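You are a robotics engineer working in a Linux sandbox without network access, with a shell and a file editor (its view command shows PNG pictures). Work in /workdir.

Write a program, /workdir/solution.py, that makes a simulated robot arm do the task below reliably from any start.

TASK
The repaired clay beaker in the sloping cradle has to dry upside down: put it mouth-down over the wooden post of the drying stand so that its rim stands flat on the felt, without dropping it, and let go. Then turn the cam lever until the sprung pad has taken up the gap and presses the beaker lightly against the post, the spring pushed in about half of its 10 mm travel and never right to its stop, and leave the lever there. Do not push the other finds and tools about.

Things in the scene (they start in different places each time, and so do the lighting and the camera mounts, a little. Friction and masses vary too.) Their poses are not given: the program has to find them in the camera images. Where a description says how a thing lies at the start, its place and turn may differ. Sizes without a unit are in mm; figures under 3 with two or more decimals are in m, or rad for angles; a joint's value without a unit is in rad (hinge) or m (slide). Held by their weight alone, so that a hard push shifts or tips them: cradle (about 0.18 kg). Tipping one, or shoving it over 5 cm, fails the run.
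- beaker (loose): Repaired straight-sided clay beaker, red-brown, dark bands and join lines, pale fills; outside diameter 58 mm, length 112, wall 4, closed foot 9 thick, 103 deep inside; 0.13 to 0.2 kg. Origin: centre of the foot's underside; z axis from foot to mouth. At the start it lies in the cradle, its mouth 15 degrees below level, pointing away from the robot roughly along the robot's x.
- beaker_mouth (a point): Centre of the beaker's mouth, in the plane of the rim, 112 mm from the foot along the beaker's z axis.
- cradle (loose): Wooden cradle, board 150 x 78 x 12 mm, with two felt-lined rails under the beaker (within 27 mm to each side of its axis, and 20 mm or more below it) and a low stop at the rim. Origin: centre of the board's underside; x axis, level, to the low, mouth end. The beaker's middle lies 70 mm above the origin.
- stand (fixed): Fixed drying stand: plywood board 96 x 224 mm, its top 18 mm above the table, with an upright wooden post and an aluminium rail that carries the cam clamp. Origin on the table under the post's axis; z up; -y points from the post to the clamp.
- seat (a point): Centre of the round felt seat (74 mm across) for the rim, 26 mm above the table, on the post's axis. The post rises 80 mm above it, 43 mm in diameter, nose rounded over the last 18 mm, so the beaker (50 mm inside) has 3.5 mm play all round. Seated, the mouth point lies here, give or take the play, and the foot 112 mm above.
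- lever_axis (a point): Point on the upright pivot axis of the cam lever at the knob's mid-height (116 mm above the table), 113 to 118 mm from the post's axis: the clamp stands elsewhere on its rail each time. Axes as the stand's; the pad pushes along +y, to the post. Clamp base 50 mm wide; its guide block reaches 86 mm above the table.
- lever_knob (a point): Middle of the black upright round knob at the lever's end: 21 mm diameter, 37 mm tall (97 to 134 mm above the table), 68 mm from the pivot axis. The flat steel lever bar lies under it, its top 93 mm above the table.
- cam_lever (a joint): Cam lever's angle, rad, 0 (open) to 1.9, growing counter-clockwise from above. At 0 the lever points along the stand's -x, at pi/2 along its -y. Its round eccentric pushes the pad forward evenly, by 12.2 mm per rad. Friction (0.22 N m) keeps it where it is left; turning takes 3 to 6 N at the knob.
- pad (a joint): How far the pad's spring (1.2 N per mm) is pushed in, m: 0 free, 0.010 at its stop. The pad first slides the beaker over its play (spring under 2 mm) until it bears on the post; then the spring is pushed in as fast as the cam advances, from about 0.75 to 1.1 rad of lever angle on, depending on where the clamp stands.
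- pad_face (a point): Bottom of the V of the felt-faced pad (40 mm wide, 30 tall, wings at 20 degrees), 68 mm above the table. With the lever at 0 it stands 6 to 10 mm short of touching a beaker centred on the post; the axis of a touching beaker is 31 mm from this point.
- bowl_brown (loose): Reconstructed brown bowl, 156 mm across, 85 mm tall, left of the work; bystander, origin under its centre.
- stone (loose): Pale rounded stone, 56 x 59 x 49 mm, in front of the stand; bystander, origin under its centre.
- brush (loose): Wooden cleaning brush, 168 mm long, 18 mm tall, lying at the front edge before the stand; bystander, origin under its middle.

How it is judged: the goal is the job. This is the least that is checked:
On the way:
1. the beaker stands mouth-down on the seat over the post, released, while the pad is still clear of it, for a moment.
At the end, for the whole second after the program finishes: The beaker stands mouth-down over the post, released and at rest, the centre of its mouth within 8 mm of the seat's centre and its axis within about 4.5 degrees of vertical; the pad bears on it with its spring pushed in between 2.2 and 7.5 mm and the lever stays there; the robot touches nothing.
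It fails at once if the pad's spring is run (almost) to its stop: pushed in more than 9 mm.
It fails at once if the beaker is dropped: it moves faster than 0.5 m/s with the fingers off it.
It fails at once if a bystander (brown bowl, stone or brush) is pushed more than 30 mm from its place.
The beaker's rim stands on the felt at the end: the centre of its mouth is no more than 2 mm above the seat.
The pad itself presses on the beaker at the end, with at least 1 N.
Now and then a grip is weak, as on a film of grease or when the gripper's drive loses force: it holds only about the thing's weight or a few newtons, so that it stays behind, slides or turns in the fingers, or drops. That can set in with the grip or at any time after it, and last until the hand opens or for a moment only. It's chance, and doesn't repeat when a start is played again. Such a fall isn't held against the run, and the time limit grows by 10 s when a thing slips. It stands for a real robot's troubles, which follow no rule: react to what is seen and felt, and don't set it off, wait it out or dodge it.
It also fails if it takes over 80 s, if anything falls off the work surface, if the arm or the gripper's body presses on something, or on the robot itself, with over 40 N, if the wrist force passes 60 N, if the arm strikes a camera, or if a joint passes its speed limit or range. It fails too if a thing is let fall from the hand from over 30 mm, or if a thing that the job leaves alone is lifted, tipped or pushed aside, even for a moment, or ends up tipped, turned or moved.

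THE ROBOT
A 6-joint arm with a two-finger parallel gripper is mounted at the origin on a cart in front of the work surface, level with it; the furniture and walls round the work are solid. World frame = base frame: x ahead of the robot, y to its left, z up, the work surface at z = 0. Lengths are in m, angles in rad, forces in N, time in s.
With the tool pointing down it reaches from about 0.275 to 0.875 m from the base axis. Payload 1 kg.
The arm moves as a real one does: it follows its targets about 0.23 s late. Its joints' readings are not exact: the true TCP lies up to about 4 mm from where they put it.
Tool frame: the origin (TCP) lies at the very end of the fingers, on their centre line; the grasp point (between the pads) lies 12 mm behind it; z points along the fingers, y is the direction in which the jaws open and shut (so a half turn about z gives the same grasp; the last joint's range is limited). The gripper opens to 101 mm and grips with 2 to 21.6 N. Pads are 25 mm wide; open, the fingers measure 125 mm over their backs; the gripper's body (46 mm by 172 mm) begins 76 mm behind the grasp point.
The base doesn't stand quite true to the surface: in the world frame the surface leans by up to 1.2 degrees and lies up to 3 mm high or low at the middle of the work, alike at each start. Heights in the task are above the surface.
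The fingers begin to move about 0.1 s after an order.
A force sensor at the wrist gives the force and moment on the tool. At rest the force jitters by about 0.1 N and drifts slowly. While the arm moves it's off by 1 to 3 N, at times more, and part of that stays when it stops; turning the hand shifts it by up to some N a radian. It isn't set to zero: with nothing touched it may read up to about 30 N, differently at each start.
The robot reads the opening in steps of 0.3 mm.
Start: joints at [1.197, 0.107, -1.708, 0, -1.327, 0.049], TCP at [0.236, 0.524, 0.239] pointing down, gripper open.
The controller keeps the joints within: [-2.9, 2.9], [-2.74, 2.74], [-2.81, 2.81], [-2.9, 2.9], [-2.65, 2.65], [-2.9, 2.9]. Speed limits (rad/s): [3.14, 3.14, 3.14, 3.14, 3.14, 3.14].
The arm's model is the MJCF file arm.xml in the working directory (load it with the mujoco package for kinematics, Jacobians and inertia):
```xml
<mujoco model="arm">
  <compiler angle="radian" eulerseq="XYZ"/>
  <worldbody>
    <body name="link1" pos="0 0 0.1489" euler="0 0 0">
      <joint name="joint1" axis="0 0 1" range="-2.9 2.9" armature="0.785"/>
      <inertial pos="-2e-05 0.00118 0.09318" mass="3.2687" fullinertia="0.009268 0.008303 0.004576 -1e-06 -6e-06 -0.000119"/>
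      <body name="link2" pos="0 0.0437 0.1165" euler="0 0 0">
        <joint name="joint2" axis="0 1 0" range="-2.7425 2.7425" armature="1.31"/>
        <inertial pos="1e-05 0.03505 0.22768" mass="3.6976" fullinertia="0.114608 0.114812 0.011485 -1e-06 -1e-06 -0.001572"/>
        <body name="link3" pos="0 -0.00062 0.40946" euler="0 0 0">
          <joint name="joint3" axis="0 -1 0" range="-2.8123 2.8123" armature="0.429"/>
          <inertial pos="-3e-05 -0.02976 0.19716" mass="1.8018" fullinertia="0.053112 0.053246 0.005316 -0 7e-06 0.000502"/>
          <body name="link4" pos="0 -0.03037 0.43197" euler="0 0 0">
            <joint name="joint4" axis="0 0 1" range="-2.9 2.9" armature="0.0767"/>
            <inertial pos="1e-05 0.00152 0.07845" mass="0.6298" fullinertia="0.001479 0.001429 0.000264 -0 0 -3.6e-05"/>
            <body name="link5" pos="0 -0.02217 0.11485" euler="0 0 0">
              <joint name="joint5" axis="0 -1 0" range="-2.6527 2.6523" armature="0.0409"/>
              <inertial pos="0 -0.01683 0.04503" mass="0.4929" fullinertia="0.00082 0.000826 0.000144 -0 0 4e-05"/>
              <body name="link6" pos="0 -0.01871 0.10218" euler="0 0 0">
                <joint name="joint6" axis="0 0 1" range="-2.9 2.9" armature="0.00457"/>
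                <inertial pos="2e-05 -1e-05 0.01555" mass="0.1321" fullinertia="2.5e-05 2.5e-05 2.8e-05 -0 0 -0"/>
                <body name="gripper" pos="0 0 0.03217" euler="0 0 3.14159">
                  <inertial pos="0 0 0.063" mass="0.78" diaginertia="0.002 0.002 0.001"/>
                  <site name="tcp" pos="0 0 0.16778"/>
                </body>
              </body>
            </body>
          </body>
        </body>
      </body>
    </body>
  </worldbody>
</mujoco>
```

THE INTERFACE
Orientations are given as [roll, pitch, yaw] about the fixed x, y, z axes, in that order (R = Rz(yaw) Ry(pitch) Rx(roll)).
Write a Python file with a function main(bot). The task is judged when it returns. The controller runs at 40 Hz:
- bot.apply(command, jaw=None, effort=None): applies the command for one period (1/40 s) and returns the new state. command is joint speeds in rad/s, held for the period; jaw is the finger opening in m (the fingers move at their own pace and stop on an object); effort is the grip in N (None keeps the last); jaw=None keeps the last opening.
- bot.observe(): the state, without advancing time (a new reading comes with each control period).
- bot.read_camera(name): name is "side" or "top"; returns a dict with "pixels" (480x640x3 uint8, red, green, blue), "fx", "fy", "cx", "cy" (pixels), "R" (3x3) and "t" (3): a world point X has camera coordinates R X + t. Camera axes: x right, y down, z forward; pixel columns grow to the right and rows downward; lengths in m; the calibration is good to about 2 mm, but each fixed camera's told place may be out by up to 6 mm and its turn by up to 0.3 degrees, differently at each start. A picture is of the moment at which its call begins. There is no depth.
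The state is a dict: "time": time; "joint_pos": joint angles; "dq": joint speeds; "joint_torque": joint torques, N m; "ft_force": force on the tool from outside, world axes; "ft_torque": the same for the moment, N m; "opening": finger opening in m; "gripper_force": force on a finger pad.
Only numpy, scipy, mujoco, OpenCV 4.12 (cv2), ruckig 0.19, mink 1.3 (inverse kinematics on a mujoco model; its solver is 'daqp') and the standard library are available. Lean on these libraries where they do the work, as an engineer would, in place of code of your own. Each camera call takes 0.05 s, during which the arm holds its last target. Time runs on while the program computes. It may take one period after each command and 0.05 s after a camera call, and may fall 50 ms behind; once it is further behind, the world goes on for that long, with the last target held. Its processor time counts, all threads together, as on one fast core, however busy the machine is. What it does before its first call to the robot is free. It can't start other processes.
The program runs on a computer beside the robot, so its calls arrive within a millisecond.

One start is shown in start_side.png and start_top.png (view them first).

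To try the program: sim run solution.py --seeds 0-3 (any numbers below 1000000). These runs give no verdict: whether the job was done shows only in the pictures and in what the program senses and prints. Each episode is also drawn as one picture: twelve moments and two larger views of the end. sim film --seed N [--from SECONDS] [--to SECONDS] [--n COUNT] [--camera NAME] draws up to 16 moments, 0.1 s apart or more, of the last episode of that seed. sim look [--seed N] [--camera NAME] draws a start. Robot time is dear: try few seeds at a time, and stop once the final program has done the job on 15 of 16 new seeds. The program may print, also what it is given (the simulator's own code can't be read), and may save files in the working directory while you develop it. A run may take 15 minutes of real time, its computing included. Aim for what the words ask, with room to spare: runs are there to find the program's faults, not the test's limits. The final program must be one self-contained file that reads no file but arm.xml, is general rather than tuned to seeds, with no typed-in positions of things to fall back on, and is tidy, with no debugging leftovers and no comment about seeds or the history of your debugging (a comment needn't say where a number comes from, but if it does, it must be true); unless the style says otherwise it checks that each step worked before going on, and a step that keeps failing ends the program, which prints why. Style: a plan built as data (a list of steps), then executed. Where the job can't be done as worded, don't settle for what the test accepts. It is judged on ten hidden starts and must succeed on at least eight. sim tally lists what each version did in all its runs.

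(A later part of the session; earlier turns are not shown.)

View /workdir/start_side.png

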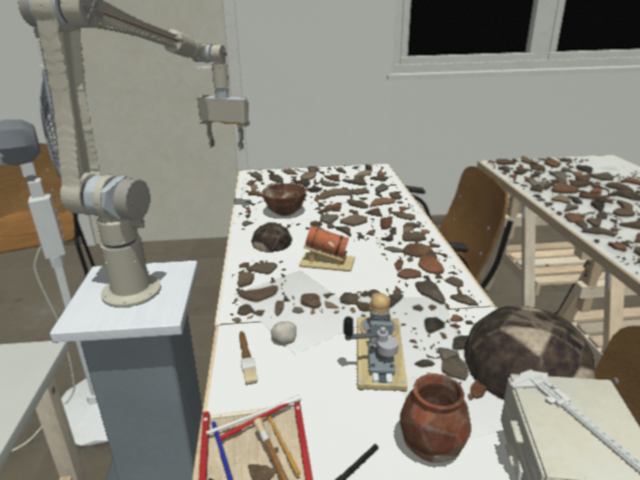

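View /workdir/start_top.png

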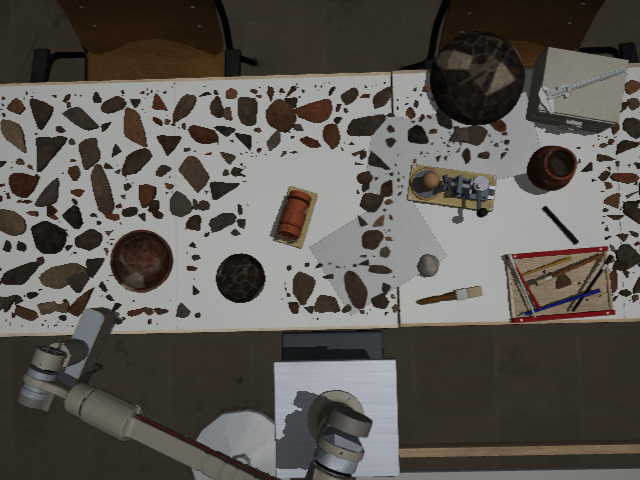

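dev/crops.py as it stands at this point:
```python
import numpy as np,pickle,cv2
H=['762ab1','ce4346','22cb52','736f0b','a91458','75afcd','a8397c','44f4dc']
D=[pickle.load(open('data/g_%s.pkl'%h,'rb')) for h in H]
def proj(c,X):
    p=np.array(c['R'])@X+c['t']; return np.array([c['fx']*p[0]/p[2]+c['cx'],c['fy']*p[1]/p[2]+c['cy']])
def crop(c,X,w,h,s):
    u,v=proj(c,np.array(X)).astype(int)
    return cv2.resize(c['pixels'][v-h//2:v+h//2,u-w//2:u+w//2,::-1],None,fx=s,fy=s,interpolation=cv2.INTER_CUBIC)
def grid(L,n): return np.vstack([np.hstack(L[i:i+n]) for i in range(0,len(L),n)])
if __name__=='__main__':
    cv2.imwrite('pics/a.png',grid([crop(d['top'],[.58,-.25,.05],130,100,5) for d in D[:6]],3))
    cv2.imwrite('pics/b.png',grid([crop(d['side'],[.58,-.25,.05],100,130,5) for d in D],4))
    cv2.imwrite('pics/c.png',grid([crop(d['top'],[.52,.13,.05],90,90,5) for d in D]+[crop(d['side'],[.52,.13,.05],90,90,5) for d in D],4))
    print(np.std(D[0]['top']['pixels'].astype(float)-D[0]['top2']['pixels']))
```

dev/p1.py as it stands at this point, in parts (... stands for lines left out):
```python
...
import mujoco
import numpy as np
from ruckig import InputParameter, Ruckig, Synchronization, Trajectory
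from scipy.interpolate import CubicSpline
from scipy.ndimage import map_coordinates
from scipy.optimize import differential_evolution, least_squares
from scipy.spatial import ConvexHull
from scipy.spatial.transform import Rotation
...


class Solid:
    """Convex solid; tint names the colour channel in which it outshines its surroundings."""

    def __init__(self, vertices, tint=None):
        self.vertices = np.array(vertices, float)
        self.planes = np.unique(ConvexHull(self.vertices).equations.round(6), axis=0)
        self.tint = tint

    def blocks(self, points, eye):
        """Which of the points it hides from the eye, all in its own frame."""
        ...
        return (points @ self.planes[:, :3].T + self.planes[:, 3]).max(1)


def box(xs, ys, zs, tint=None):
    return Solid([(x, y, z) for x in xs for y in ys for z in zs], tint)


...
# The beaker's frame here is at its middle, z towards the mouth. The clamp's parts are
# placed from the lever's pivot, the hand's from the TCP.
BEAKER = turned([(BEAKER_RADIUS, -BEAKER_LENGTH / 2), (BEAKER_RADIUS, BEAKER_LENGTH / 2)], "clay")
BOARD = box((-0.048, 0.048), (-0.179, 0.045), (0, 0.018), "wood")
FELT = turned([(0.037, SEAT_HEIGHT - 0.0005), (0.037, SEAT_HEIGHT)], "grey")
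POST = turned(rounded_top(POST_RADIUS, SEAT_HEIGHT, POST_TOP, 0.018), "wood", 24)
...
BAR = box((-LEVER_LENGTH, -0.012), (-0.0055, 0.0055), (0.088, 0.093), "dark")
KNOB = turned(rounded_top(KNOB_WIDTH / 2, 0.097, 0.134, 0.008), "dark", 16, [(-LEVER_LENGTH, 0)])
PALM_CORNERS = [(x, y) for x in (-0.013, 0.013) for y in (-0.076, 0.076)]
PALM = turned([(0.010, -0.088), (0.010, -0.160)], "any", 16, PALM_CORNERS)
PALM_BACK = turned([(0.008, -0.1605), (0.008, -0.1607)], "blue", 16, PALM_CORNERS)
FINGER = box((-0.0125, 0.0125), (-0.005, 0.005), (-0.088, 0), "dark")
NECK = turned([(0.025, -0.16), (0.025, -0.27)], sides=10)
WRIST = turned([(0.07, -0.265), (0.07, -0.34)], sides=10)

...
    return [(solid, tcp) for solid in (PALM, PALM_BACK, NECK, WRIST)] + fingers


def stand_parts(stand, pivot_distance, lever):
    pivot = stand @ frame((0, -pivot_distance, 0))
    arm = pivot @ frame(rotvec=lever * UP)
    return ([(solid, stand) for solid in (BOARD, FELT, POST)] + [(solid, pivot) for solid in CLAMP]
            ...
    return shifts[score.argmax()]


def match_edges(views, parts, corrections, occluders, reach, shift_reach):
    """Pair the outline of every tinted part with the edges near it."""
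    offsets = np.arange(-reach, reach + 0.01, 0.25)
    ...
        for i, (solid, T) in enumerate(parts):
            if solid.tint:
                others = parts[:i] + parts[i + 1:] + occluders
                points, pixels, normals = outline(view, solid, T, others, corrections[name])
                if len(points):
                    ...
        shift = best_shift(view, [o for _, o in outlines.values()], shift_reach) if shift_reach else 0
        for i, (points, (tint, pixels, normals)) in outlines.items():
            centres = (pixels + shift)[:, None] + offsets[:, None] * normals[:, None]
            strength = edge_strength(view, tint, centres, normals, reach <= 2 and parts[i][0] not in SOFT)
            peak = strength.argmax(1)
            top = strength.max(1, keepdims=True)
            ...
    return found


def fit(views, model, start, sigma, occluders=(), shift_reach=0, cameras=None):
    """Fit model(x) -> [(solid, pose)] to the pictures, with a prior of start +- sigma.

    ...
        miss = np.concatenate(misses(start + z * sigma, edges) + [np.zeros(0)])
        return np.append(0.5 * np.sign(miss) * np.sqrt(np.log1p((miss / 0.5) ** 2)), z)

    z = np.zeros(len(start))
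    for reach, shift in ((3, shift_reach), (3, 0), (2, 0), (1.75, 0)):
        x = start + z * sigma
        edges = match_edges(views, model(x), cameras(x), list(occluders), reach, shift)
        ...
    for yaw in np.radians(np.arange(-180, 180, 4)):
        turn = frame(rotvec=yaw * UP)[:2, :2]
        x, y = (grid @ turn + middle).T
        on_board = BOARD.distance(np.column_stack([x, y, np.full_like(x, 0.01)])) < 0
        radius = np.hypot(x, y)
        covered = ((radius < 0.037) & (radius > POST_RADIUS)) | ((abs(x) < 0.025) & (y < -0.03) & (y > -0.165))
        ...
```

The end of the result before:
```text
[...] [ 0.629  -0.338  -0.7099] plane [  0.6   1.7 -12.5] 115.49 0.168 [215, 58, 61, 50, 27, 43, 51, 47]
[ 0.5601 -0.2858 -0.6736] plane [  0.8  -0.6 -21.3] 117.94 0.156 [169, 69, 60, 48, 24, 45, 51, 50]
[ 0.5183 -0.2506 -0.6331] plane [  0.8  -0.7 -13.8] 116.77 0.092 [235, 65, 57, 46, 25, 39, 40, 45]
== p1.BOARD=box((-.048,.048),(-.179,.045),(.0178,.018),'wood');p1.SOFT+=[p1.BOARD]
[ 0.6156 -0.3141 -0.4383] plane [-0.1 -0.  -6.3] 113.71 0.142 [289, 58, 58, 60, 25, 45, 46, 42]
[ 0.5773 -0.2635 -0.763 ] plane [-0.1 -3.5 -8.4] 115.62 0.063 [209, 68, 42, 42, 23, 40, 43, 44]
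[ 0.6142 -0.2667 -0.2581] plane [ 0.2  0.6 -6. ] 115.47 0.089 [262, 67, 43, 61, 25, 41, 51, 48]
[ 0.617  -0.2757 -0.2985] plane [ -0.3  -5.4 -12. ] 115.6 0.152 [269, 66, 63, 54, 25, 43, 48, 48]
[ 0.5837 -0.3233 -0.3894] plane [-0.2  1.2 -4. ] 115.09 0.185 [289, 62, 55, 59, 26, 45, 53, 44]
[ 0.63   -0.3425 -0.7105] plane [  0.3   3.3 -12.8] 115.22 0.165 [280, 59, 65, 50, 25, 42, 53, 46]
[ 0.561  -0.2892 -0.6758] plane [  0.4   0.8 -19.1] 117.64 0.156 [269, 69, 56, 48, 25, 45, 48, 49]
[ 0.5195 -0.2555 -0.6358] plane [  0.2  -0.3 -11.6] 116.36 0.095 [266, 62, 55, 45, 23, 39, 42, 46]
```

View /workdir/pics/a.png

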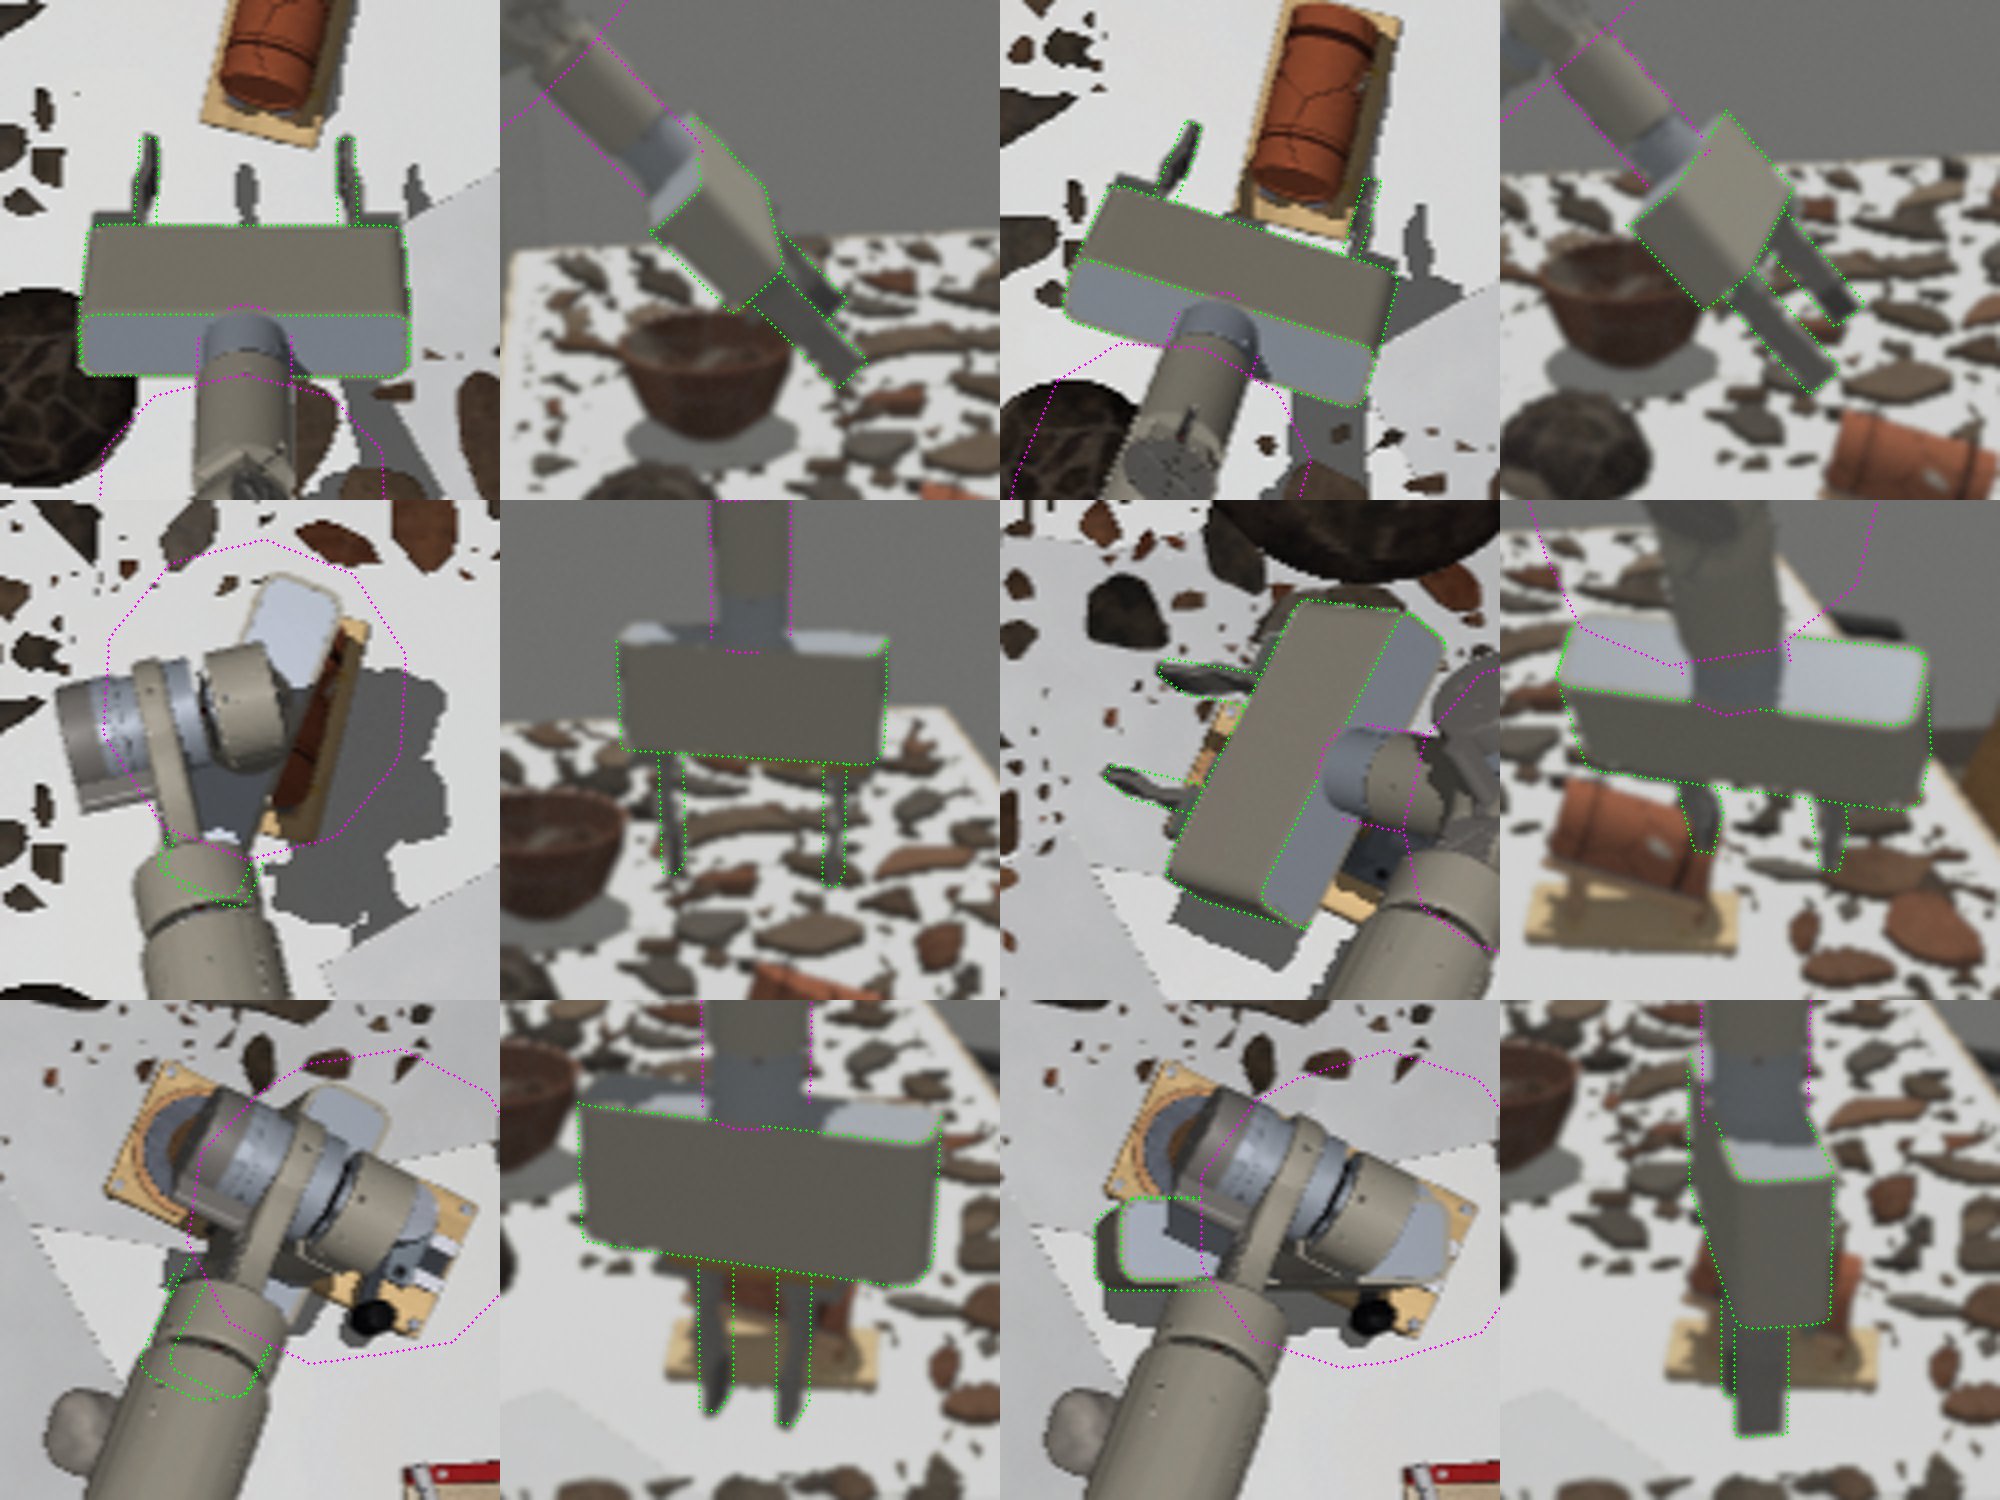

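```bash
cd /workdir; python - <<'E'
s=open('dev/p1.py').read()
s=s.replace('''    """Convex solid; tint names the colour channel in which it outshines its surroundings."""

    def __init__(self, vertices, tint=None):''','''    """Convex solid. One with a tint (the colour that sets it off) has its outline fitted.

    A sharp outline is finally placed by brightness; one that shadows run along, by tint alone.
    """

    def __init__(self, vertices, tint=None, sharp=True):''').replace('        self.tint = tint\n','        self.tint, self.sharp = tint, sharp\n')
s=s.replace('''def box(xs, ys, zs, tint=None):
    return Solid([(x, y, z) for x in xs for y in ys for z in zs], tint)''','''def box(xs, ys, zs, tint=None, sharp=True):
    return Solid([(x, y, z) for x in xs for y in ys for z in zs], tint, sharp)''')
s=s.replace('(0, 0.018), "wood")','(0.0178, 0.018), "wood", sharp=False)').replace('parts[i][0] not in SOFT','parts[i][0].sharp').replace('\nSOFT=[]','')
s=s.replace('np.full_like(x, 0.01)','np.full_like(x, 0.0179)')
s=s.replace('[(0.010, -0.088), (0.010, -0.160)]','[(0.0095, -0.091), (0.0095, -0.163)]').replace('[(0.008, -0.1605), (0.008, -0.1607)]','[(0.008, -0.1635), (0.008, -0.1637)]').replace('(0.025, -0.16),','(0.025, -0.164),')
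s=s.replace('from scipy.interpolate import CubicSpline\nfrom scipy.ndimage import map_coordinates\n','')
s=s.replace('BOARD = box','CRADLE = [box((-0.075, 0.075), (-0.039, 0.039), (0, 0.012)),\n          Solid([(x, y, z) for x, top in ((-0.065, 0.066), (0.06, 0.033)) for y in (-0.027, 0.027) for z in (0, top)])]\nBOARD = box')
s+='''

def clay_map(view):
    """1 where the picture has the beaker's hue, lit or shaded, and 0 elsewhere."""
    return np.clip((view.channel("clay") / (view.image.sum(2) + 0.15) - 0.08) / 0.08, 0, 1)


def silhouette(view, parts):
    mask = np.zeros(view.image.shape[:2], np.uint8)
    for solid, T in parts:
        corners = view.project(transform(T, solid.vertices)).round().astype(np.int32)
        cv2.fillConvexPoly(mask, cv2.convexHull(corners), 1)
    return mask > 0


def search_clay(view, weight=1.0):
    """Rough place of the largest beaker-coloured patch in the view from above."""
    tinted = np.float32(np.minimum(view.channel("clay"), view.channel("wood")) * clay_map(view) * weight)
    column, row = cv2.minMaxLoc(cv2.GaussianBlur(view.from_above(tinted, 0.06), (0, 0), 0.018 / MAP_STEP))[3]
    return np.append(MAP_TO_WORLD @ (column, row, 1), 0.06)


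def search_beaker(views, evidence, near, reach):
    """Rough middle and axis of the beaker: the cylinder whose outline holds most evidence."""
    along, across = np.mgrid[-0.92:0.93:13j, -0.86:0.87:7j].reshape(2, -1)

    def axes(x):
        return np.column_stack([np.cos(x[3]) * np.cos(x[4]), np.sin(x[3]) * np.cos(x[4]), np.sin(x[4])])

    def cost(x):
        middle, axis, total = x[:3].T, axes(x), 0
        for name, view in views.items():
            sight = unit(middle - view.eye)
            end_on = abs((axis * sight).sum(1, keepdims=True))
            sideways = unit(np.cross(sight, axis))
            half = (BEAKER_LENGTH / 2 * np.sqrt(1 - end_on ** 2)
                    + BEAKER_RADIUS * end_on * np.sqrt(1 - across ** 2))
            points = (middle[:, None] + (along * half)[..., None] * np.cross(sideways, sight)[:, None]
                      + BEAKER_RADIUS * across[:, None] * sideways[:, None])
            total = total - (sample(evidence[name], view.project(points)) * half).mean(1)
        return total / (BEAKER_LENGTH / 2) / len(views)

    bounds = [(c - reach, c + reach) for c in near] + [(-3.6, 3.6), (-1.57, 0.3)]
    best = differential_evolution(cost, bounds, popsize=24, maxiter=70, tol=0.004, seed=0, polish=False,
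                                  vectorized=True, updating="deferred")
    return frame_along(best.x[:3], axes(best.x[:, None])[0]), -best.fun


def nudged(beaker, x):
    """The beaker's pose shifted by x[:3] and tilted by x[3:5]."""
    return frame(x[:3]) @ beaker @ frame(rotvec=(x[3], x[4], 0))


BEAKER_SIGMA = [0.006] * 3 + [0.1] * 2
TURN_OVER = frame(rotvec=(np.pi, 0, 0))


def band_contrast(views, beaker, occluders):
    """How clearly the broad dark band near the mouth shows at the +z end of this pose."""
    turn, z = np.meshgrid(np.linspace(0, 2 * np.pi, 36, endpoint=False), np.arange(0.030, 0.051, 0.001))
    outward = np.dstack([np.cos(turn), np.sin(turn), 0 * z]) @ beaker[:3, :3].T
    points = beaker[:3, 3] + BEAKER_RADIUS * outward + z[..., None] * beaker[:3, 2]
    profiles = []
    for view in views.values():
        facing = (outward[0] * unit(view.eye - points[0])).sum(1) > 0.55
        clear = ~hidden(points[len(z) // 2], view.eye, occluders)
        red = sample(np.ascontiguousarray(view.image[..., 0]), view.project(points))[:, facing & clear]
        profiles.append(red / red.max(0, initial=1e-6))
    profiles = np.hstack(profiles)
    return 1 - np.median(profiles, axis=1)[6:-6].min() if profiles.size else 0


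# ---------------------------------------------------------------- arm

class Arm:
    """Moves the TCP. Poses are in the cameras' frame: the arm's own, shifted by offset."""

    def __init__(self, bot):
        model = mujoco.MjModel.from_xml_path("arm.xml")
        self.configuration = mink.Configuration(model)
        self.task = mink.FrameTask("tcp", "site", position_cost=1.0, orientation_cost=0.3, lm_damping=0.01)
        self.limits = [mink.ConfigurationLimit(model, min_distance_from_limits=0.08)]
        self.bot = bot
        self.state = bot.observe()
        self.target = np.array(self.state["joint_pos"])
        self.home = self.target.copy()
        self.offset = np.zeros(3)

    @property
    def opening(self):
        return self.state["opening"]

    def forward(self, q):
        self.configuration.update(q)
        return frame(self.offset) @ self.configuration.get_transform_frame_to_world("tcp", "site").as_matrix()

    def pose(self):
        return self.forward(self.state["joint_pos"])

    def inverse(self, T, q):
        """Joints for the pose, sought from q; None if it is out of reach."""
        self.configuration.update(q)
        self.task.set_target(mink.SE3.from_matrix(frame(-self.offset) @ T))
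        for _ in range(40):
            step = mink.solve_ik(self.configuration, [self.task], 1.0, "daqp", 1e-6, limits=self.limits)
            self.configuration.integrate_inplace(step / max(1, abs(step).max() / 0.4), 1.0)
            if abs(self.task.compute_error(self.configuration)).max() < 5e-5:
                return self.configuration.q.copy()
        return None

    def tick(self, q=None, **grip):
        speed = np.zeros(6) if q is None else np.clip((q - self.target) / DT, -2.2, 2.2)
        self.state = self.bot.apply(speed, **grip)
        self.target = self.target + speed * DT

    def servo(self, T):
        q = self.inverse(T, self.target)
        if q is None:
            raise StepFailed("the path leaves the arm's reach")
        self.tick(q)

    def settle(self):
        for i in range(32):
            self.tick()
            if i >= 8 and abs(self.state["dq"]).max() < 0.012:
                break

    def halt(self):
        """Stay where the arm is, not going on to the target that it lags behind."""
        here = np.array(self.state["joint_pos"])
        while abs(self.target - here).max() > 1e-6:
            self.tick(here)
        self.settle()

    def resting_force(self):
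        readings = []
        for _ in range(4):
            self.tick()
            readings.append(self.state["ft_force"])
        return np.mean(readings, axis=0)

    def guard(self, limit):
        """A test that turns true once the wrist force has changed by more than limit."""
        rest, force = self.resting_force(), np.zeros(3)

        def touched():
            force[:] += 0.5 * (self.state["ft_force"] - rest - force)
            return np.linalg.norm(force) > limit
        return touched

    def jaws(self, opening, effort):
        history = []
        for _ in range(80):
            self.tick(jaw=opening, effort=effort)
            history.append(self.opening)
            if len(history) > 10 and np.ptp(history[-5:]) < 0.0004:
                break

    def run(self, points, send, stop):
        """Send the points one per period. Returns False if stop() cut the move short."""
        for point in points:
            send(point)
            if stop():
                self.halt()
                return False
        for i in range(32):
            self.tick()
            if stop():
                self.halt()
                return False
            if i >= 8 and abs(self.state["dq"]).max() < 0.012:
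                break
        return True

    def move_joints(self, goal, speed, stop):
        arrived = self.run(profile(self.target, goal, speed, 2.2 * speed), self.tick, stop)
        if abs(self.state["joint_pos"] - self.target).max() > 0.005:
            self.target = np.array(self.state["joint_pos"])     # the arm starts sagged below its target
        return arrived

    def move_path(self, path, length, speed, stop):
        """Follow path(s), s from 0 to 1, a path of the given length."""
        length = max(length, 1e-4)
        return self.run(profile([0], [length], speed, 0.35), lambda s: self.servo(path(s[0] / length)), stop)

    def move_line(self, goal, speed, stop):
        start = self.forward(self.target)
        shift = goal[:3, 3] - start[:3, 3]
        turn = Rotation.from_matrix(start[:3, :3].T @ goal[:3, :3]).as_rotvec()
        length = max(np.linalg.norm(shift), 0.12 * np.linalg.norm(turn))
        return self.move_path(lambda s: frame(s * shift) @ start @ frame(rotvec=s * turn), length, speed, stop)


def profile(start, goal, speed, acceleration):
    """Jerk-limited straight run from start to goal, one point per period."""
    n = len(start)
    request, trajectory = InputParameter(n), Trajectory(n)
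    request.current_position, request.target_position = list(start), list(goal)
    request.max_velocity, request.max_acceleration = [speed] * n, [acceleration] * n
    request.max_jerk = [6 * acceleration] * n
    request.synchronization = Synchronization.Phase
    Ruckig(n).calculate(request, trajectory)
    times = np.minimum(np.arange(DT, trajectory.duration + DT, DT), trajectory.duration)
    return [np.array(trajectory.at_time(t)[0]) for t in times]


def hand_points(opening):
    """Points over the fingers, palm and wrist, in the tool's frame."""
    fingers = [(x, side * (opening / 2 + t), z) for x in (-0.0125, 0.0125) for side in (-1, 1)
               for t in (0, 0.012) for z in np.linspace(-0.088, 0, 9)]
    palm = [(x, y, z) for x in (-0.023, 0.023) for y in np.linspace(-0.086, 0.086, 13)
            for z in np.linspace(-0.165, -0.088, 6)]
    return np.vstack([fingers, palm, WRIST.vertices])


def clearance(points, obstacles):
    """The least distance of the points from the table and the obstacles."""
    return min([points[:, 2].min()] + [solid.distance(transform(np.linalg.inv(T), points)).min()
                                       for solid, T in obstacles])


# ---------------------------------------------------------------- the job

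FULL_OPENING, RELEASE_OPENING, GRIP_FORCE = 0.101, 0.085, 20.0
GRIP_FROM_FOOT = 0.040          # a little towards the foot from the centre of mass
TEST_LIFT = 0.022


class Job:
    """What is known of the scene, and the steps that act on it."""

    def __init__(self, bot):
        self.bot, self.arm = bot, Arm(bot)
        self.first_views = self.corrections = self.clutter = None
        self.stand = self.pivot_distance = self.lever = self.cradle = None
        self.beaker = self.grasp_pose = self.in_hand = self.grip_width = None

    # ---- what is where

    def fixture(self):
        return stand_parts(self.stand, self.pivot_distance, self.lever)

    def obstacles(self):
        return self.fixture() + [(solid, self.cradle) for solid in CRADLE]

    def hand(self):
        return hand_parts(self.arm.pose(), self.arm.opening)

    def holding(self):
        return self.in_hand is not None and self.arm.opening > 0.6 * self.grip_width

    def seating(self):
        """The mouth's distance from the post's axis, its height over the seat, and its tilt."""
        beaker = np.linalg.inv(self.stand) @ self.beaker
        mouth = transform(beaker, BEAKER_LENGTH / 2 * UP)
        return np.hypot(*mouth[:2]), mouth[2] - SEAT_HEIGHT, angle_between(beaker[:3, 2], -UP)

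    def seated(self):
        off_axis, height, tilt = self.seating()
        return off_axis < 0.008 and height < 0.004 and tilt < np.radians(4.5)

    def spring(self):
        """How far the pad's spring is pushed in, by the cam's advance past the gap and the play."""
        return CAM_RATE * self.lever - (PAD_GAP + self.pivot_distance - PIVOT_DISTANCE) - PLAY

    # ---- looking

    def look(self):
        views = {name: View(self.bot.read_camera(name), self.first_views[name].white, self.corrections[name])
                 for name in CAMERAS}
        self.arm.tick()
        return views

    def see_hand(self, views):
        """Update the offset between where the joints put the hand and where the cameras see it."""
        tcp, opening = self.arm.pose(), self.arm.opening
        x, support = fit(views, lambda x: hand_parts(frame(x) @ tcp, opening), np.zeros(3), [0.006] * 3,
                         [(BEAKER, self.beaker)], shift_reach=4 if self.arm.offset.any() else 7)
        if support.get(PALM, 0) + support.get(PALM_BACK, 0) < 130:
            return False
        self.arm.offset = self.arm.offset + x
        return True

    def new_clay(self, views):
        """Per camera, 0 where a clay-coloured bystander shows, as it did at the start, else 1."""
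        def hue(view):
            return view.image / (view.image.sum(2, keepdims=True) + 0.05)
        return {name: np.float32(~(self.clutter[name]
                                   & (abs(hue(view) - hue(self.first_views[name])).sum(2) < 0.06)))
                for name, view in views.items()}

    def see_beaker(self, views, near, reach, mouth_towards=None):
        """Find the beaker within reach of a place; without a hint, its band tells the mouth end."""
        occluders, fresh = self.hand() + self.fixture(), self.new_clay(views)
        evidence = {}
        for name, view in views.items():
            clay = clay_map(view)
            against = np.where(silhouette(view, occluders), 0.1, 0.8)
            evidence[name] = cv2.GaussianBlur(np.float32(clay * fresh[name] - (1 - clay) * against), (0, 0), 1.2)
        rough, score = search_beaker(views, evidence, near, reach)
        x, support = fit(views, lambda x: [(BEAKER, nudged(rough, x))], np.zeros(5), BEAKER_SIGMA, occluders)
        if score < 0.2 or support.get(BEAKER, 0) < 40:
            raise StepFailed("the beaker is not to be seen")
        beaker = nudged(rough, x)
        self.beaker = max((beaker, beaker @ TURN_OVER),
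                          key=lambda T: (band_contrast(views, T, occluders) if mouth_towards is None
                                         else T[:3, 2] @ mouth_towards))

    def see_held_beaker(self, views):
        """Measure the beaker's pose in the hand. Returns how far it has slid and turned."""
        if not self.holding():
            raise StepFailed("the beaker has left the fingers")
        expected = self.arm.pose() @ self.in_hand
        self.see_beaker(views, expected[:3, 3], 0.05, expected[:3, 2])
        self.in_hand = np.linalg.inv(self.arm.pose()) @ self.beaker
        return (np.linalg.norm(self.beaker[:3, 3] - expected[:3, 3]),
                angle_between(self.beaker[:3, 2], expected[:3, 2]))

    # ---- moving

    def line(self, goal, speed, limit=10.0):
        if not self.arm.move_line(goal, speed, self.arm.guard(limit)):
            raise StepFailed("the hand met something on its way")

    def travel(self, goal):
        """Joint move to goal, by way of higher points if the direct one passes too close to something."""
        arm, points, obstacles = self.arm, hand_points(self.arm.opening), self.obstacles()
        if self.holding():
            points = np.vstack([points] + [transform(self.in_hand, BEAKER.vertices * (1, 1, k)) for k in (1, 0.4)])
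        else:
            obstacles.append((BEAKER, self.beaker))

        def clear(a, b):
            swept = [transform(arm.forward(q), points) for q in np.linspace(a, b, 20)]
            gaps, lows = [clearance(p, obstacles) for p in swept], [p[:, 2].min() for p in swept]
            return (min(gaps) > min(gaps[0], gaps[-1], 0.02) - 0.005
                    and min(lows) > min(lows[0], lows[-1], 0.12) - 0.01)

        def raised(q, height):
            return arm.inverse(frame(height * UP) @ arm.forward(q), q)

        start = arm.target
        routes = [[goal]] + [route for h in (0.05, 0.12) for route in
                             ([raised(start, h), goal], [raised(goal, h), goal],
                              [raised(start, h), raised(goal, h), goal])]
        for route in routes:
            if all(q is not None for q in route) and all(map(clear, [start] + route, route)):
                for q in route:
                    if not arm.move_joints(q, 1.1 if self.holding() else 1.4, arm.guard(14.0)):
                        raise StepFailed("the arm met something on its way")
                return
        raise StepFailed("there is no clear way for the hand")

    def reachable(self, poses, either_way=True):
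        """Joints for the first of a run of poses that can all be reached in turn, or None.

        either_way also tries them with the fingers swapped, and takes the shorter move.
        """
        options = []
        for swap in (0, np.pi) if either_way else (0,):
            position = poses[0][:3, 3]
            for spin in (0, -2, 2):
                q = [np.array([np.arctan2(position[1], position[0]), 0.1, -1.8, 0, -1.2, spin])]
                for T in poses:
                    if q[-1] is not None:
                        q.append(self.arm.inverse(T @ frame(rotvec=swap * UP), q[-1]))
                if q[-1] is not None and all(j[4] < -0.2 for j in q) and abs(np.diff(q[1:], axis=0)).max(initial=0) < 1.2:
                    options.append(q[1])
                    break
        return min(options, key=lambda q: np.linalg.norm(q - self.arm.target), default=None)

    def hand_over_post(self, spin, height):
        """Tool pose that holds the beaker upright, its mouth at a height over the seat."""
        beaker = self.stand @ frame((SEAT_HEIGHT + height + BEAKER_LENGTH / 2) * UP, spin * UP) @ TURN_OVER
        return beaker @ np.linalg.inv(self.in_hand)

    def step_back(self):
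        """Take the hand towards the robot, out of both cameras' view of the stand."""
        heading = np.arctan2(self.stand[1, 3], self.stand[0, 3]) + 0.15
        pose = frame_along((0.33 * np.cos(heading), 0.33 * np.sin(heading), 0.21), -UP, self.arm.pose()[:3, 1])
        self.travel(self.reachable([pose]))

    # ---- steps

    def survey(self):
        """Find stand, clamp and beaker, and bring the two cameras into agreement on them."""
        shots = {name: self.bot.read_camera(name) for name in CAMERAS}
        views = {name: View(shot) for name, shot in shots.items()}

        def cameras(x):
            return {"top": frame(x[8:11], x[11:14]), "side": frame(x[14:17], x[17:20])}

        def stand(x):
            return stand_parts(table_pose(*x[:3], x[3:6]), x[6], x[7])

        def corrected(x):
            return {name: View(shots[name], views[name].white, cameras(x)[name]) for name in CAMERAS}

        prior = np.r_[search_stand(views["top"]), 0, 0, 0, PIVOT_DISTANCE, 0.12, np.zeros(12)]
        sigma = np.r_[0.01, 0.01, 0.05, 0.002, 0.012, 0.012, 0.002, 0.1, np.tile([0.003] * 3 + [0.0025] * 3, 2)]
        x, _ = fit(views, stand, prior, sigma, shift_reach=10, cameras=cameras)
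        aligned = corrected(x)
        evidence = {name: cv2.GaussianBlur(1.8 * clay_map(view) - 0.8, (0, 0), 1.2) for name, view in aligned.items()}
        rough, _ = search_beaker(aligned, evidence, search_clay(aligned["top"]), 0.04)
        rough = rough if rough[2, 2] < 0 else rough @ TURN_OVER

        def cradle(x):
            return table_pose(*x[20:23], x[3:6])

        def beaker(x):
            return cradle(x) @ frame(CRADLE_HEIGHT * UP, (0, np.pi / 2 + CRADLE_SLOPE, 0))

        place = [rough[0, 3], rough[1, 3], np.arctan2(rough[1, 2], rough[0, 2])]
        x, support = fit(views, lambda x: stand(x) + [(BEAKER, beaker(x))], np.r_[prior, place],
                         np.r_[sigma, 0.01, 0.01, 0.1], cameras=cameras, guess=np.r_[x, place])
        if any(support.get(part, 0) < least for part, least in ((BOARD, 120), (POST, 25), (KNOB, 25), (BEAKER, 70))):
            raise StepFailed("the stand and the beaker do not match the pictures")
        self.stand, self.pivot_distance, self.lever = stand(x)[0][1], x[6], x[7]
        self.cradle, self.beaker = cradle(x), beaker(x)
        self.corrections, self.first_views = cameras(x), corrected(x)
        self.clutter = {name: (cv2.dilate(clay_map(view), None) > 0) & ~silhouette(view, [(BEAKER, self.beaker)])
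                        for name, view in self.first_views.items()}

    def reach(self):
        """Choose a slanting grip from the foot end, go there, and see where the hand really is."""
        axis = self.beaker[:3, 2]
        grip = transform(self.beaker, (GRIP_FROM_FOOT - BEAKER_LENGTH / 2) * UP)
        above = frame_along(grip, axis, np.cross(UP, axis if abs(axis[2]) < 0.9 else -grip))
        choices = [(abs(slant - 35) + 0.5 * abs(roll), slant, roll) for slant in (35, 50, 65)
                   for roll in (range(-180, 180, 30) if abs(axis[2]) > 0.9 else (0, -20, 20))]
        for _, slant, roll in sorted(choices):
            grasp = (above @ frame(rotvec=np.radians(roll) * UP) @ frame(rotvec=(0, np.radians(slant), 0))
                     @ frame(PAD_DEPTH * UP))
            before = frame(0.05 * UP) @ grasp @ frame(-0.05 * UP)
            way_in = np.vstack([transform(T, hand_points(RELEASE_OPENING)) for T in (grasp, before)])
            if grasp[2, 2] > -0.7 or clearance(way_in, self.obstacles()) < 0.004:
                continue
            q = self.reachable([before, grasp])
            if q is not None:
                break
        else:
            raise StepFailed("the beaker lies where the hand cannot grip it")
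        self.grasp_pose = grasp if self.arm.forward(q)[:3, 1] @ grasp[:3, 1] > 0 else grasp @ frame(rotvec=np.pi * UP)
        self.arm.tick(jaw=RELEASE_OPENING, effort=GRIP_FORCE)
        self.travel(q)
        if not self.see_hand(self.look()) and not self.arm.offset.any():
            raise StepFailed("the hand is not to be seen")

    def grasp(self):
        self.line(self.grasp_pose, 0.08, limit=5.0)
        self.arm.jaws(0, 6.0)
        self.arm.jaws(0, GRIP_FORCE)
        if abs(self.arm.opening - 2 * BEAKER_RADIUS) > 0.005:
            raise StepFailed(f"the fingers closed to {self.arm.opening * 1000:.0f} mm, not on the beaker")
        self.grip_width, self.in_hand = self.arm.opening, np.linalg.inv(self.arm.pose()) @ self.beaker

    def lift(self):
        """Raise the beaker a little and see that it came along; if not, set it back."""
        def slipping():
            return self.arm.opening < self.grip_width - 0.0015

        if self.arm.move_line(frame(TEST_LIFT * UP) @ self.grasp_pose, 0.05, slipping):
            slid, turned_by = self.see_held_beaker(self.look())
            if slid < 0.006 and turned_by < np.radians(7):
                return
        if self.holding():
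            self.arm.move_line(self.grasp_pose, 0.02, self.arm.guard(4.0))
        self.let_go()
        raise StepFailed("the beaker slipped in the fingers")

    def carry(self):
        """Turn the beaker mouth-down on the way to the post, the hand leaning over the clamp."""
        def awkwardness(spin):
            tool = np.linalg.inv(self.stand) @ self.hand_over_post(spin, 0)
            return abs(tool[1, 1]) - tool[1, 2]

        hover = POST_TOP - SEAT_HEIGHT + 0.03
        for spin in sorted(np.radians(np.arange(0, 360, 10)), key=awkwardness):
            low = self.hand_over_post(spin, 0)
            if clearance(transform(low, hand_points(RELEASE_OPENING)), self.fixture()) < 0.005:
                continue
            q = self.reachable([self.hand_over_post(spin, hover), low], either_way=False)
            if q is not None:
                break
        else:
            raise StepFailed("the beaker cannot be brought over the post as it is held")
        rise = 0.10 - transform(self.arm.pose() @ self.in_hand, BEAKER.vertices)[:, 2].min()
        if rise > 0:
            self.line(frame(rise * UP) @ self.arm.pose(), 0.15)
        if self.holding():
            self.travel(q)
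        if not self.holding():
            raise StepFailed("the beaker has left the fingers")

    def align(self):
        """Centre the mouth just over the post's nose, by what the cameras see of it."""
        nose = POST_TOP - SEAT_HEIGHT
        self.beaker = self.arm.pose() @ self.in_hand
        for attempt in range(5):
            views = self.look()
            if attempt == 0:
                offset = self.arm.offset
                self.see_hand(views)
            self.see_held_beaker(views)
            off_axis, height, tilt = self.seating()
            if height < nose - 0.01 and off_axis < 0.008 and tilt < np.radians(8):
                return
            if height < nose + 0.015 and off_axis < 0.0012 and tilt < np.radians(1.5):
                return
            if tilt > np.radians(20):
                self.line(frame(max(nose + 0.05 - height, 0) * UP) @ self.arm.pose(), 0.1)
                self.carry()
                continue
            if height < nose + 0.005:
                self.line(frame((nose + 0.012 - height) * UP) @ self.arm.pose(), 0.06)
            heading = (np.linalg.inv(self.stand) @ self.beaker)[:2, 0]
            self.line(self.hand_over_post(np.arctan2(heading[1], heading[0]), nose + 0.008), 0.06)
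        raise StepFailed("the beaker does not stay centred over the post")

    def lower(self):
        """Slide the beaker down the post, giving way sideways, until its rim is felt to land."""
        arm, up = self.arm, self.stand[:3, 2]
        rest, force, pose = arm.resting_force(), np.zeros(3), arm.forward(arm.target)
        height, speed = self.seating()[1], 0.0
        while height > -0.008 and force @ up < 3.0 and self.holding():
            speed = min(speed + 0.2 * DT, 0.025 if height > 0.06 else 0.05, max(0.007, 1.6 * (height - 0.002)))
            sideways = force - (force @ up) * up
            push = np.linalg.norm(sideways) + 1e-9
            give = sideways / push * np.clip(0.0015 * (push - 1.5), 0, 0.006)
            pose = frame((give - speed * up) * DT) @ pose
            height -= speed * DT
            arm.servo(pose)
            force += 0.5 * (arm.state["ft_force"] - rest - force)
        arm.halt()
        self.beaker = arm.pose() @ self.in_hand
        if force @ up < 3.0 or abs(self.seating()[1]) > 0.004:
            self.see_held_beaker(self.look())
        off_axis, height, _ = self.seating()
        if off_axis > 0.009 or height > 0.006:
            if height > 0.06:
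                self.line(frame(0.02 * up) @ arm.pose(), 0.05, limit=25.0)
            raise StepFailed(f"the beaker stopped {height * 1000:.0f} mm above the seat")

    def let_go(self):
        self.arm.jaws(RELEASE_OPENING, GRIP_FORCE)
        self.in_hand = None
        self.line(frame(0.04 * UP) @ self.arm.pose() @ frame(-0.04 * UP), 0.15)

    def check_seat(self):
        self.step_back()
        self.see_beaker(self.look(), transform(self.stand, (SEAT_HEIGHT + BEAKER_LENGTH / 2) * UP), 0.03, -UP)
        if not self.seated():
            raise StepFailed("the beaker does not stand on the seat")

    def turn_lever(self):
        """Take the knob between the fingers, with a little play, and push it along its arc."""
        arm, play = self.arm, 0.0015

        def at_knob(angle, lift=0.0):
            return (self.stand @ frame((0, -self.pivot_distance, 0), angle * UP)
                    @ frame((-LEVER_LENGTH, 0, 0.106 + lift)) @ TURN_OVER)

        start, turn = self.lever, (SPRING_GOAL - self.spring()) / CAM_RATE
        turn += np.sign(turn) * play / 2 / LEVER_LENGTH
        q = self.reachable([at_knob(start, 0.05)] + [at_knob(start + s * turn) for s in (0, 0.5, 1)])
        if q is None:
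            raise StepFailed("the lever is out of reach")
        swap = frame(rotvec=np.pi * UP * (arm.forward(q)[:3, 1] @ at_knob(start)[:3, 1] < 0))
        arm.tick(jaw=0.045, effort=GRIP_FORCE)
        self.travel(q)
        try:
            self.line(at_knob(start) @ swap, 0.07, limit=6.0)
            arm.jaws(0, 8.0)
            if abs(arm.opening - KNOB_WIDTH) > 0.004:
                raise StepFailed(f"the fingers closed to {arm.opening * 1000:.0f} mm, not on the knob")
            arm.jaws(KNOB_WIDTH + play, GRIP_FORCE)
            if not arm.move_path(lambda s: at_knob(start + s * turn) @ swap, abs(turn) * LEVER_LENGTH, 0.03,
                                 arm.guard(14.0)):
                raise StepFailed("the lever resists")
        finally:
            arm.jaws(0.045, GRIP_FORCE)
            self.lever = self.lever_at_hand()
            self.line(frame(0.05 * UP) @ arm.pose(), 0.15)

    def lever_at_hand(self):
        x, y, _ = transform(np.linalg.inv(self.stand), self.arm.pose()[:3, 3])
        return np.arctan2(-y - self.pivot_distance, -x)

    def check_clamp(self):
        """Measure the lever's angle, and with it the spring; turn again if it is off."""
        self.step_back()
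        views, occluders = self.look(), self.hand() + [(BEAKER, self.beaker)]
        fits = [fit(views, lambda x: stand_parts(self.stand, *x)[3:], [self.pivot_distance, self.lever],
                    [0.0007, 0.1], occluders)]
        if fits[0][1].get(KNOB, 0) < 25:
            fits += [fit(views, lambda x: stand_parts(self.stand, *x)[3:], [self.pivot_distance, angle],
                         [0.0007, 0.1], occluders) for angle in np.arange(0.05, 1.7, 0.12)]
        x, support = max(fits, key=lambda result: result[1].get(KNOB, 0) + result[1].get(BAR, 0))
        if support.get(KNOB, 0) < 18:
            raise StepFailed("the lever's knob is not to be seen")
        self.pivot_distance, self.lever = x
        if abs(self.spring() - SPRING_GOAL) > SPRING_TOLERANCE:
            return "turn the lever"
        self.see_beaker(views, self.beaker[:3, 3], 0.02, -UP)
        if not self.seated():
            raise StepFailed("the clamped beaker does not stand on the seat")
        print(f"Done: lever at {self.lever:.2f} rad, spring pushed in about {self.spring() * 1000:.1f} mm.")
        return "done"

    def recover(self):
        """After a slip: go on if the beaker is still held, else clear the view and find it."""
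        if self.holding():
            return "centre it"
        self.let_go()
        self.travel(self.arm.home)
        for _ in range(8):
            before, views = self.beaker[:3, 3], self.look()
            self.see_beaker(views, search_clay(views["top"], self.new_clay(views)["top"]), 0.07)
            if np.linalg.norm(self.beaker[:3, 3] - before) < 0.0015:
                return "turn the lever" if self.seated() else "reach for the beaker"
        raise StepFailed("the beaker keeps rolling")


# A step may return the name of the step to go on with; otherwise the next one follows.
Step = namedtuple("Step", "name action on_failure")
PLAN = [
    Step("survey", Job.survey, "survey"),
    Step("reach for the beaker", Job.reach, "recover"),
    Step("grip it", Job.grasp, "recover"),
    Step("lift it", Job.lift, "recover"),
    Step("carry it to the post", Job.carry, "recover"),
    Step("centre it", Job.align, "recover"),
    Step("lower it", Job.lower, "recover"),
    Step("let go", Job.let_go, "recover"),
    Step("check the seat", Job.check_seat, "recover"),
    Step("turn the lever", Job.turn_lever, "check the clamp"),
    Step("check the clamp", Job.check_clamp, "check the clamp"),
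    Step("recover", Job.recover, "recover"),
]
MAX_TRIES = 4


def main(bot):
    job, names = Job(bot), [step.name for step in PLAN]
    tries, name, trouble = dict.fromkeys(names, 0), names[0], "it did not settle"
    while name != "done":
        index = names.index(name)
        tries[name] += 1
        if tries[name] > MAX_TRIES:
            print(f"Giving up at '{name}': {trouble}.")
            return
        try:
            name = PLAN[index].action(job) or names[index + 1]
        except StepFailed as failure:
            print(f"'{name}' failed: {failure}.")
            name, trouble = PLAN[index].on_failure, failure
'''
s=s.replace('shift_reach=0, cameras=None):','shift_reach=0, cameras=None, guess=None):').replace('    z = np.zeros(len(start))\n','    z = np.zeros(len(start)) if guess is None else (guess - start) / sigma\n')
s=s.replace('                offset = self.arm.offset\n','')
open('solution.py','w').write(s)
E
cat > dev/wrap_tail.py <<'E'

# ======== development logging
import pickle, hashlib, time as _time
np.set_printoptions(suppress=True,linewidth=200)
_main=main
class Spy:
    def __init__(s,bot): s.b=bot; s.log=[]; s.shots=[]; s.step=''; s.notes=[]
    def observe(s): return s.b.observe()
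    def apply(s,c,**k):
        st=s.b.apply(c,**k); s.log.append((s.step,st)); return st
    def read_camera(s,n):
        r=s.b.read_camera(n); s.shots.append((s.step,n,r,s.b.observe())); return r
def main(bot):
    spy=Spy(bot); J=[]
    def wrap(st):
        def f(job):
            J[:]=[job]; spy.step=st.name; t=bot.observe()['time']
            try: return st.action(job)
            finally:
                spy.notes.append((st.name,t,{k:v for k,v in vars(job).items() if k in('stand','pivot_distance','lever','beaker','in_hand','corrections','cradle')},job.arm.offset.copy()))
                if job.stand is not None and st.name in('survey','lower it','check the seat','check the clamp','recover','turn the lever','reach for the beaker'):
                    print('%5.1f %-14s'%(t,st.name[:14]),'off',(job.arm.offset*1e3).round(1),'seat',(np.array(job.seating())*[1e3,1e3,57.3]).round(1),'d %.2f lev %.3f spr %.2f'%(job.pivot_distance*1e3,job.lever,job.spring()*1e3), (job.stand[:3,2]*1e3).round(0)[:2] if st.name=='survey' else '')
        return st._replace(action=f)
    PLAN[:]=[wrap(s) for s in PLAN]
    global fit,search_beaker
    f0,s0=fit,search_beaker
    last={}
    def fit(views,model,*a,**k):
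        x,sup=f0(views,model,*a,**k); last['sup']=list(sup.values()); spy.notes.append(('fit',len(spy.shots),[(p[0].vertices,p[0].tint,p[1]) for p in model(x)],last['sup'])); return x,sup
    def search_beaker(*a):
        r=s0(*a); last['score']=round(r[1],2); return r
    h0=Job.see_held_beaker
    def held(job,v):
        r=h0(job,v); H=job.in_hand
        print('%5.1f   held: slid %.1f turned %.1f'%(bot.observe()['time'],r[0]*1e3,r[1]*57.3),'H',(H[:3,3]*1e3).round(1),(np.arcsin(H[:2,2])*57.3).round(1),'seat',(np.array(job.seating())*[1e3,1e3,57.3]).round(1),last); return r
    Job.see_held_beaker=held
    g0=Job.see_hand
    def hand(job,v):
        r=g0(job,v); print('        hand',r,(job.arm.offset*1e3).round(1),last['sup']); return r
    Job.see_hand=hand
    if 'hook' in globals(): hook(spy)
    try: _main(spy)
    finally:
        h=hashlib.md5(np.array(spy.shots[0][2]['t']).tobytes()).hexdigest()[:6]; print('log',h)
        pickle.dump((spy.log,spy.shots,spy.notes),open('/workdir/data/r_%s.pkl'%h,'wb'))
E
cat > dev/t5.py <<'E'
import sys,time; sys.path.insert(0,'dev'); sys.path.insert(0,'.')
from crops import D,grid,pickle
from solution import *
np.set_printoptions(suppress=True,linewidth=200)
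class Fake:
    def __init__(s,d): s.d=d; s.s=dict(d['s']); s.s['joint_pos']=s.s['joint_pos'].copy(); s.n=0; s.s['dq']=np.zeros(6)
    def observe(s): return s.s
    def read_camera(s,n): return s.d[n]
    def apply(s,c,jaw=None,effort=None):
        s.s=dict(s.s); s.s['joint_pos']=s.s['joint_pos']+c*DT; s.n+=1
        if jaw is not None: s.s['opening']=max(jaw,s.w)
        return s.s
    w=.058
if __name__=='__main__':
  for d in D:
    b=Fake(d); j=Job(b); t=time.time(); j.survey(); t=time.time()-t
    B=j.beaker.copy(); V=j.first_views
    t2=time.time(); j.see_beaker(V,search_clay(V['top'],j.new_clay(V)['top']),.07); t2=time.time()-t2
    print(round(t,2),round(t2,2),j.stand[:3,3].round(3),(j.stand[:2,2]*1e3).round(1),round(j.pivot_distance*1e3,1),B[:3,3].round(3),((j.beaker-B)[:3,3]*1e3).round(1),round(angle_between(B[:3,2],j.beaker[:3,2])*57.3,1),[round(float(band_contrast(V,T,[])),2) for T in (B,B@TURN_OVER)])
    j.beaker=B; j.see_hand=lambda v:True
    for f in (j.reach,j.grasp,j.carry):
        n=b.n;t=time.time(); f(); print('   ',f.__name__,(b.n-n)/40,round(time.time()-t,2),j.arm.target.round(2))
E
export OMP_NUM_THREADS=1; python dev/t5.py
```

```text
0.57 0.18 [ 0.616 -0.315  0.003] [3.2 9.7] 114.0 [0.609 0.084 0.069] [ 0.1 -0.   0. ] 0.9 [0.41, 0.22]
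    reach 1.875 0.02 [ 0.38 -0.15 -2.33 -0.84 -0.52  1.27]
    grasp 2.45 0.01 [ 0.31  0.09 -2.31 -1.25 -0.36  1.66]
    carry 4.6 0.07 [-0.67  0.5  -1.36  0.59 -1.46  1.23]
0.6 0.18 [ 0.578 -0.263  0.003] [ 4.1 11.1] 115.7 [0.56  0.105 0.069] [ 0.   0.1 -0.2] 0.1 [0.6, 0.35]
    reach 1.7 0.03 [ 0.5  -0.26 -2.45 -0.97 -0.59  0.97]
    grasp 2.45 0.01 [ 0.39 -0.   -2.43 -1.4  -0.43  1.39]
    carry 5.725 0.09 [-0.65  0.23 -1.7   0.64 -1.2   1.46]
0.56 0.19 [ 0.615 -0.267  0.003] [0.1 9.9] 115.7 [0.542 0.077 0.07 ] [ 0.   0.1 -0.1] 0.1 [0.54, 0.28]
    reach 1.7 0.03 [ 0.49 -0.31 -2.49 -0.97 -0.65  1.02]
    grasp 2.45 0.01 [ 0.38 -0.05 -2.48 -1.38 -0.47  1.41]
    carry 4.725 0.07 [-0.61  0.49 -1.37  0.56 -1.51  1.13]
0.57 0.17 [ 0.617 -0.276  0.004] [ 5.  17.3] 115.8 [0.58  0.094 0.068] [ 0.   0.1 -0.4] 0.7 [0.54, 0.3]
    reach 1.65 0.02 [ 0.36 -0.27 -2.42 -0.67 -0.43  0.96]
    grasp 2.45 0.01 [ 0.27 -0.   -2.41 -1.27 -0.22  1.52]
    carry 4.45 0.07 [-0.61  0.49 -1.37  0.57 -1.49  1.17]
0.56 0.17 [ 0.585 -0.323  0.002] [0.8 7.2] 115.2 [0.573 0.038 0.07 ] [ 0.1 -0.  -0.2] 0.2 [0.34, 0.23]
    reach 2.05 0.02 [ 0.48 -0.07 -2.26 -0.89 -0.87 -1.4 ]
    grasp 2.45 0.01 [ 0.4   0.13 -2.27 -1.09 -0.7  -1.2 ]
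    carry 5.525 0.09 [-0.71  0.47 -1.39  0.57 -1.5  -1.99]
0.53 0.17 [ 0.63  -0.342  0.005] [-2.5 12.2] 115.2 [0.558 0.026 0.07 ] [ 0. -0.  0.] 0.6 [0.56, 0.3]
    reach 2.025 0.02 [ 0.39 -0.25 -2.42 -0.89 -0.68  1.48]
    grasp 2.45 0.01 [ 0.3  -0.01 -2.41 -1.22 -0.49  1.81]
    carry 4.675 0.07 [-0.7   0.45 -1.42  0.63 -1.31  1.41]
0.57 0.17 [ 0.561 -0.288  0.006] [-1.9 17.6] 117.5 [0.543 0.071 0.069] [-0.2  0.   0.1] 0.2 [0.46, 0.24]
    reach 1.825 0.02 [ 0.41 -0.36 -2.49 -0.79 -0.55  1.21]
    grasp 2.45 0.01 [ 0.31 -0.09 -2.49 -1.28 -0.34  1.67]
    carry 4.6 0.07 [-0.7   0.26 -1.66  0.63 -1.28  1.36]
0.56 0.17 [ 0.52  -0.255  0.004] [ 0.7 13.7] 116.4 [0.592 0.112 0.069] [-0.   0.1 -0.1] 0.4 [0.43, 0.18]
    reach 1.95 0.02 [ 0.47 -0.16 -2.34 -0.88 -0.58  1.38]
    grasp 2.45 0.01 [ 0.39  0.08 -2.33 -1.25 -0.42  1.73]
    carry 4.85 0.13 [-0.7   0.16 -1.78  0.63 -1.29  1.31]
```

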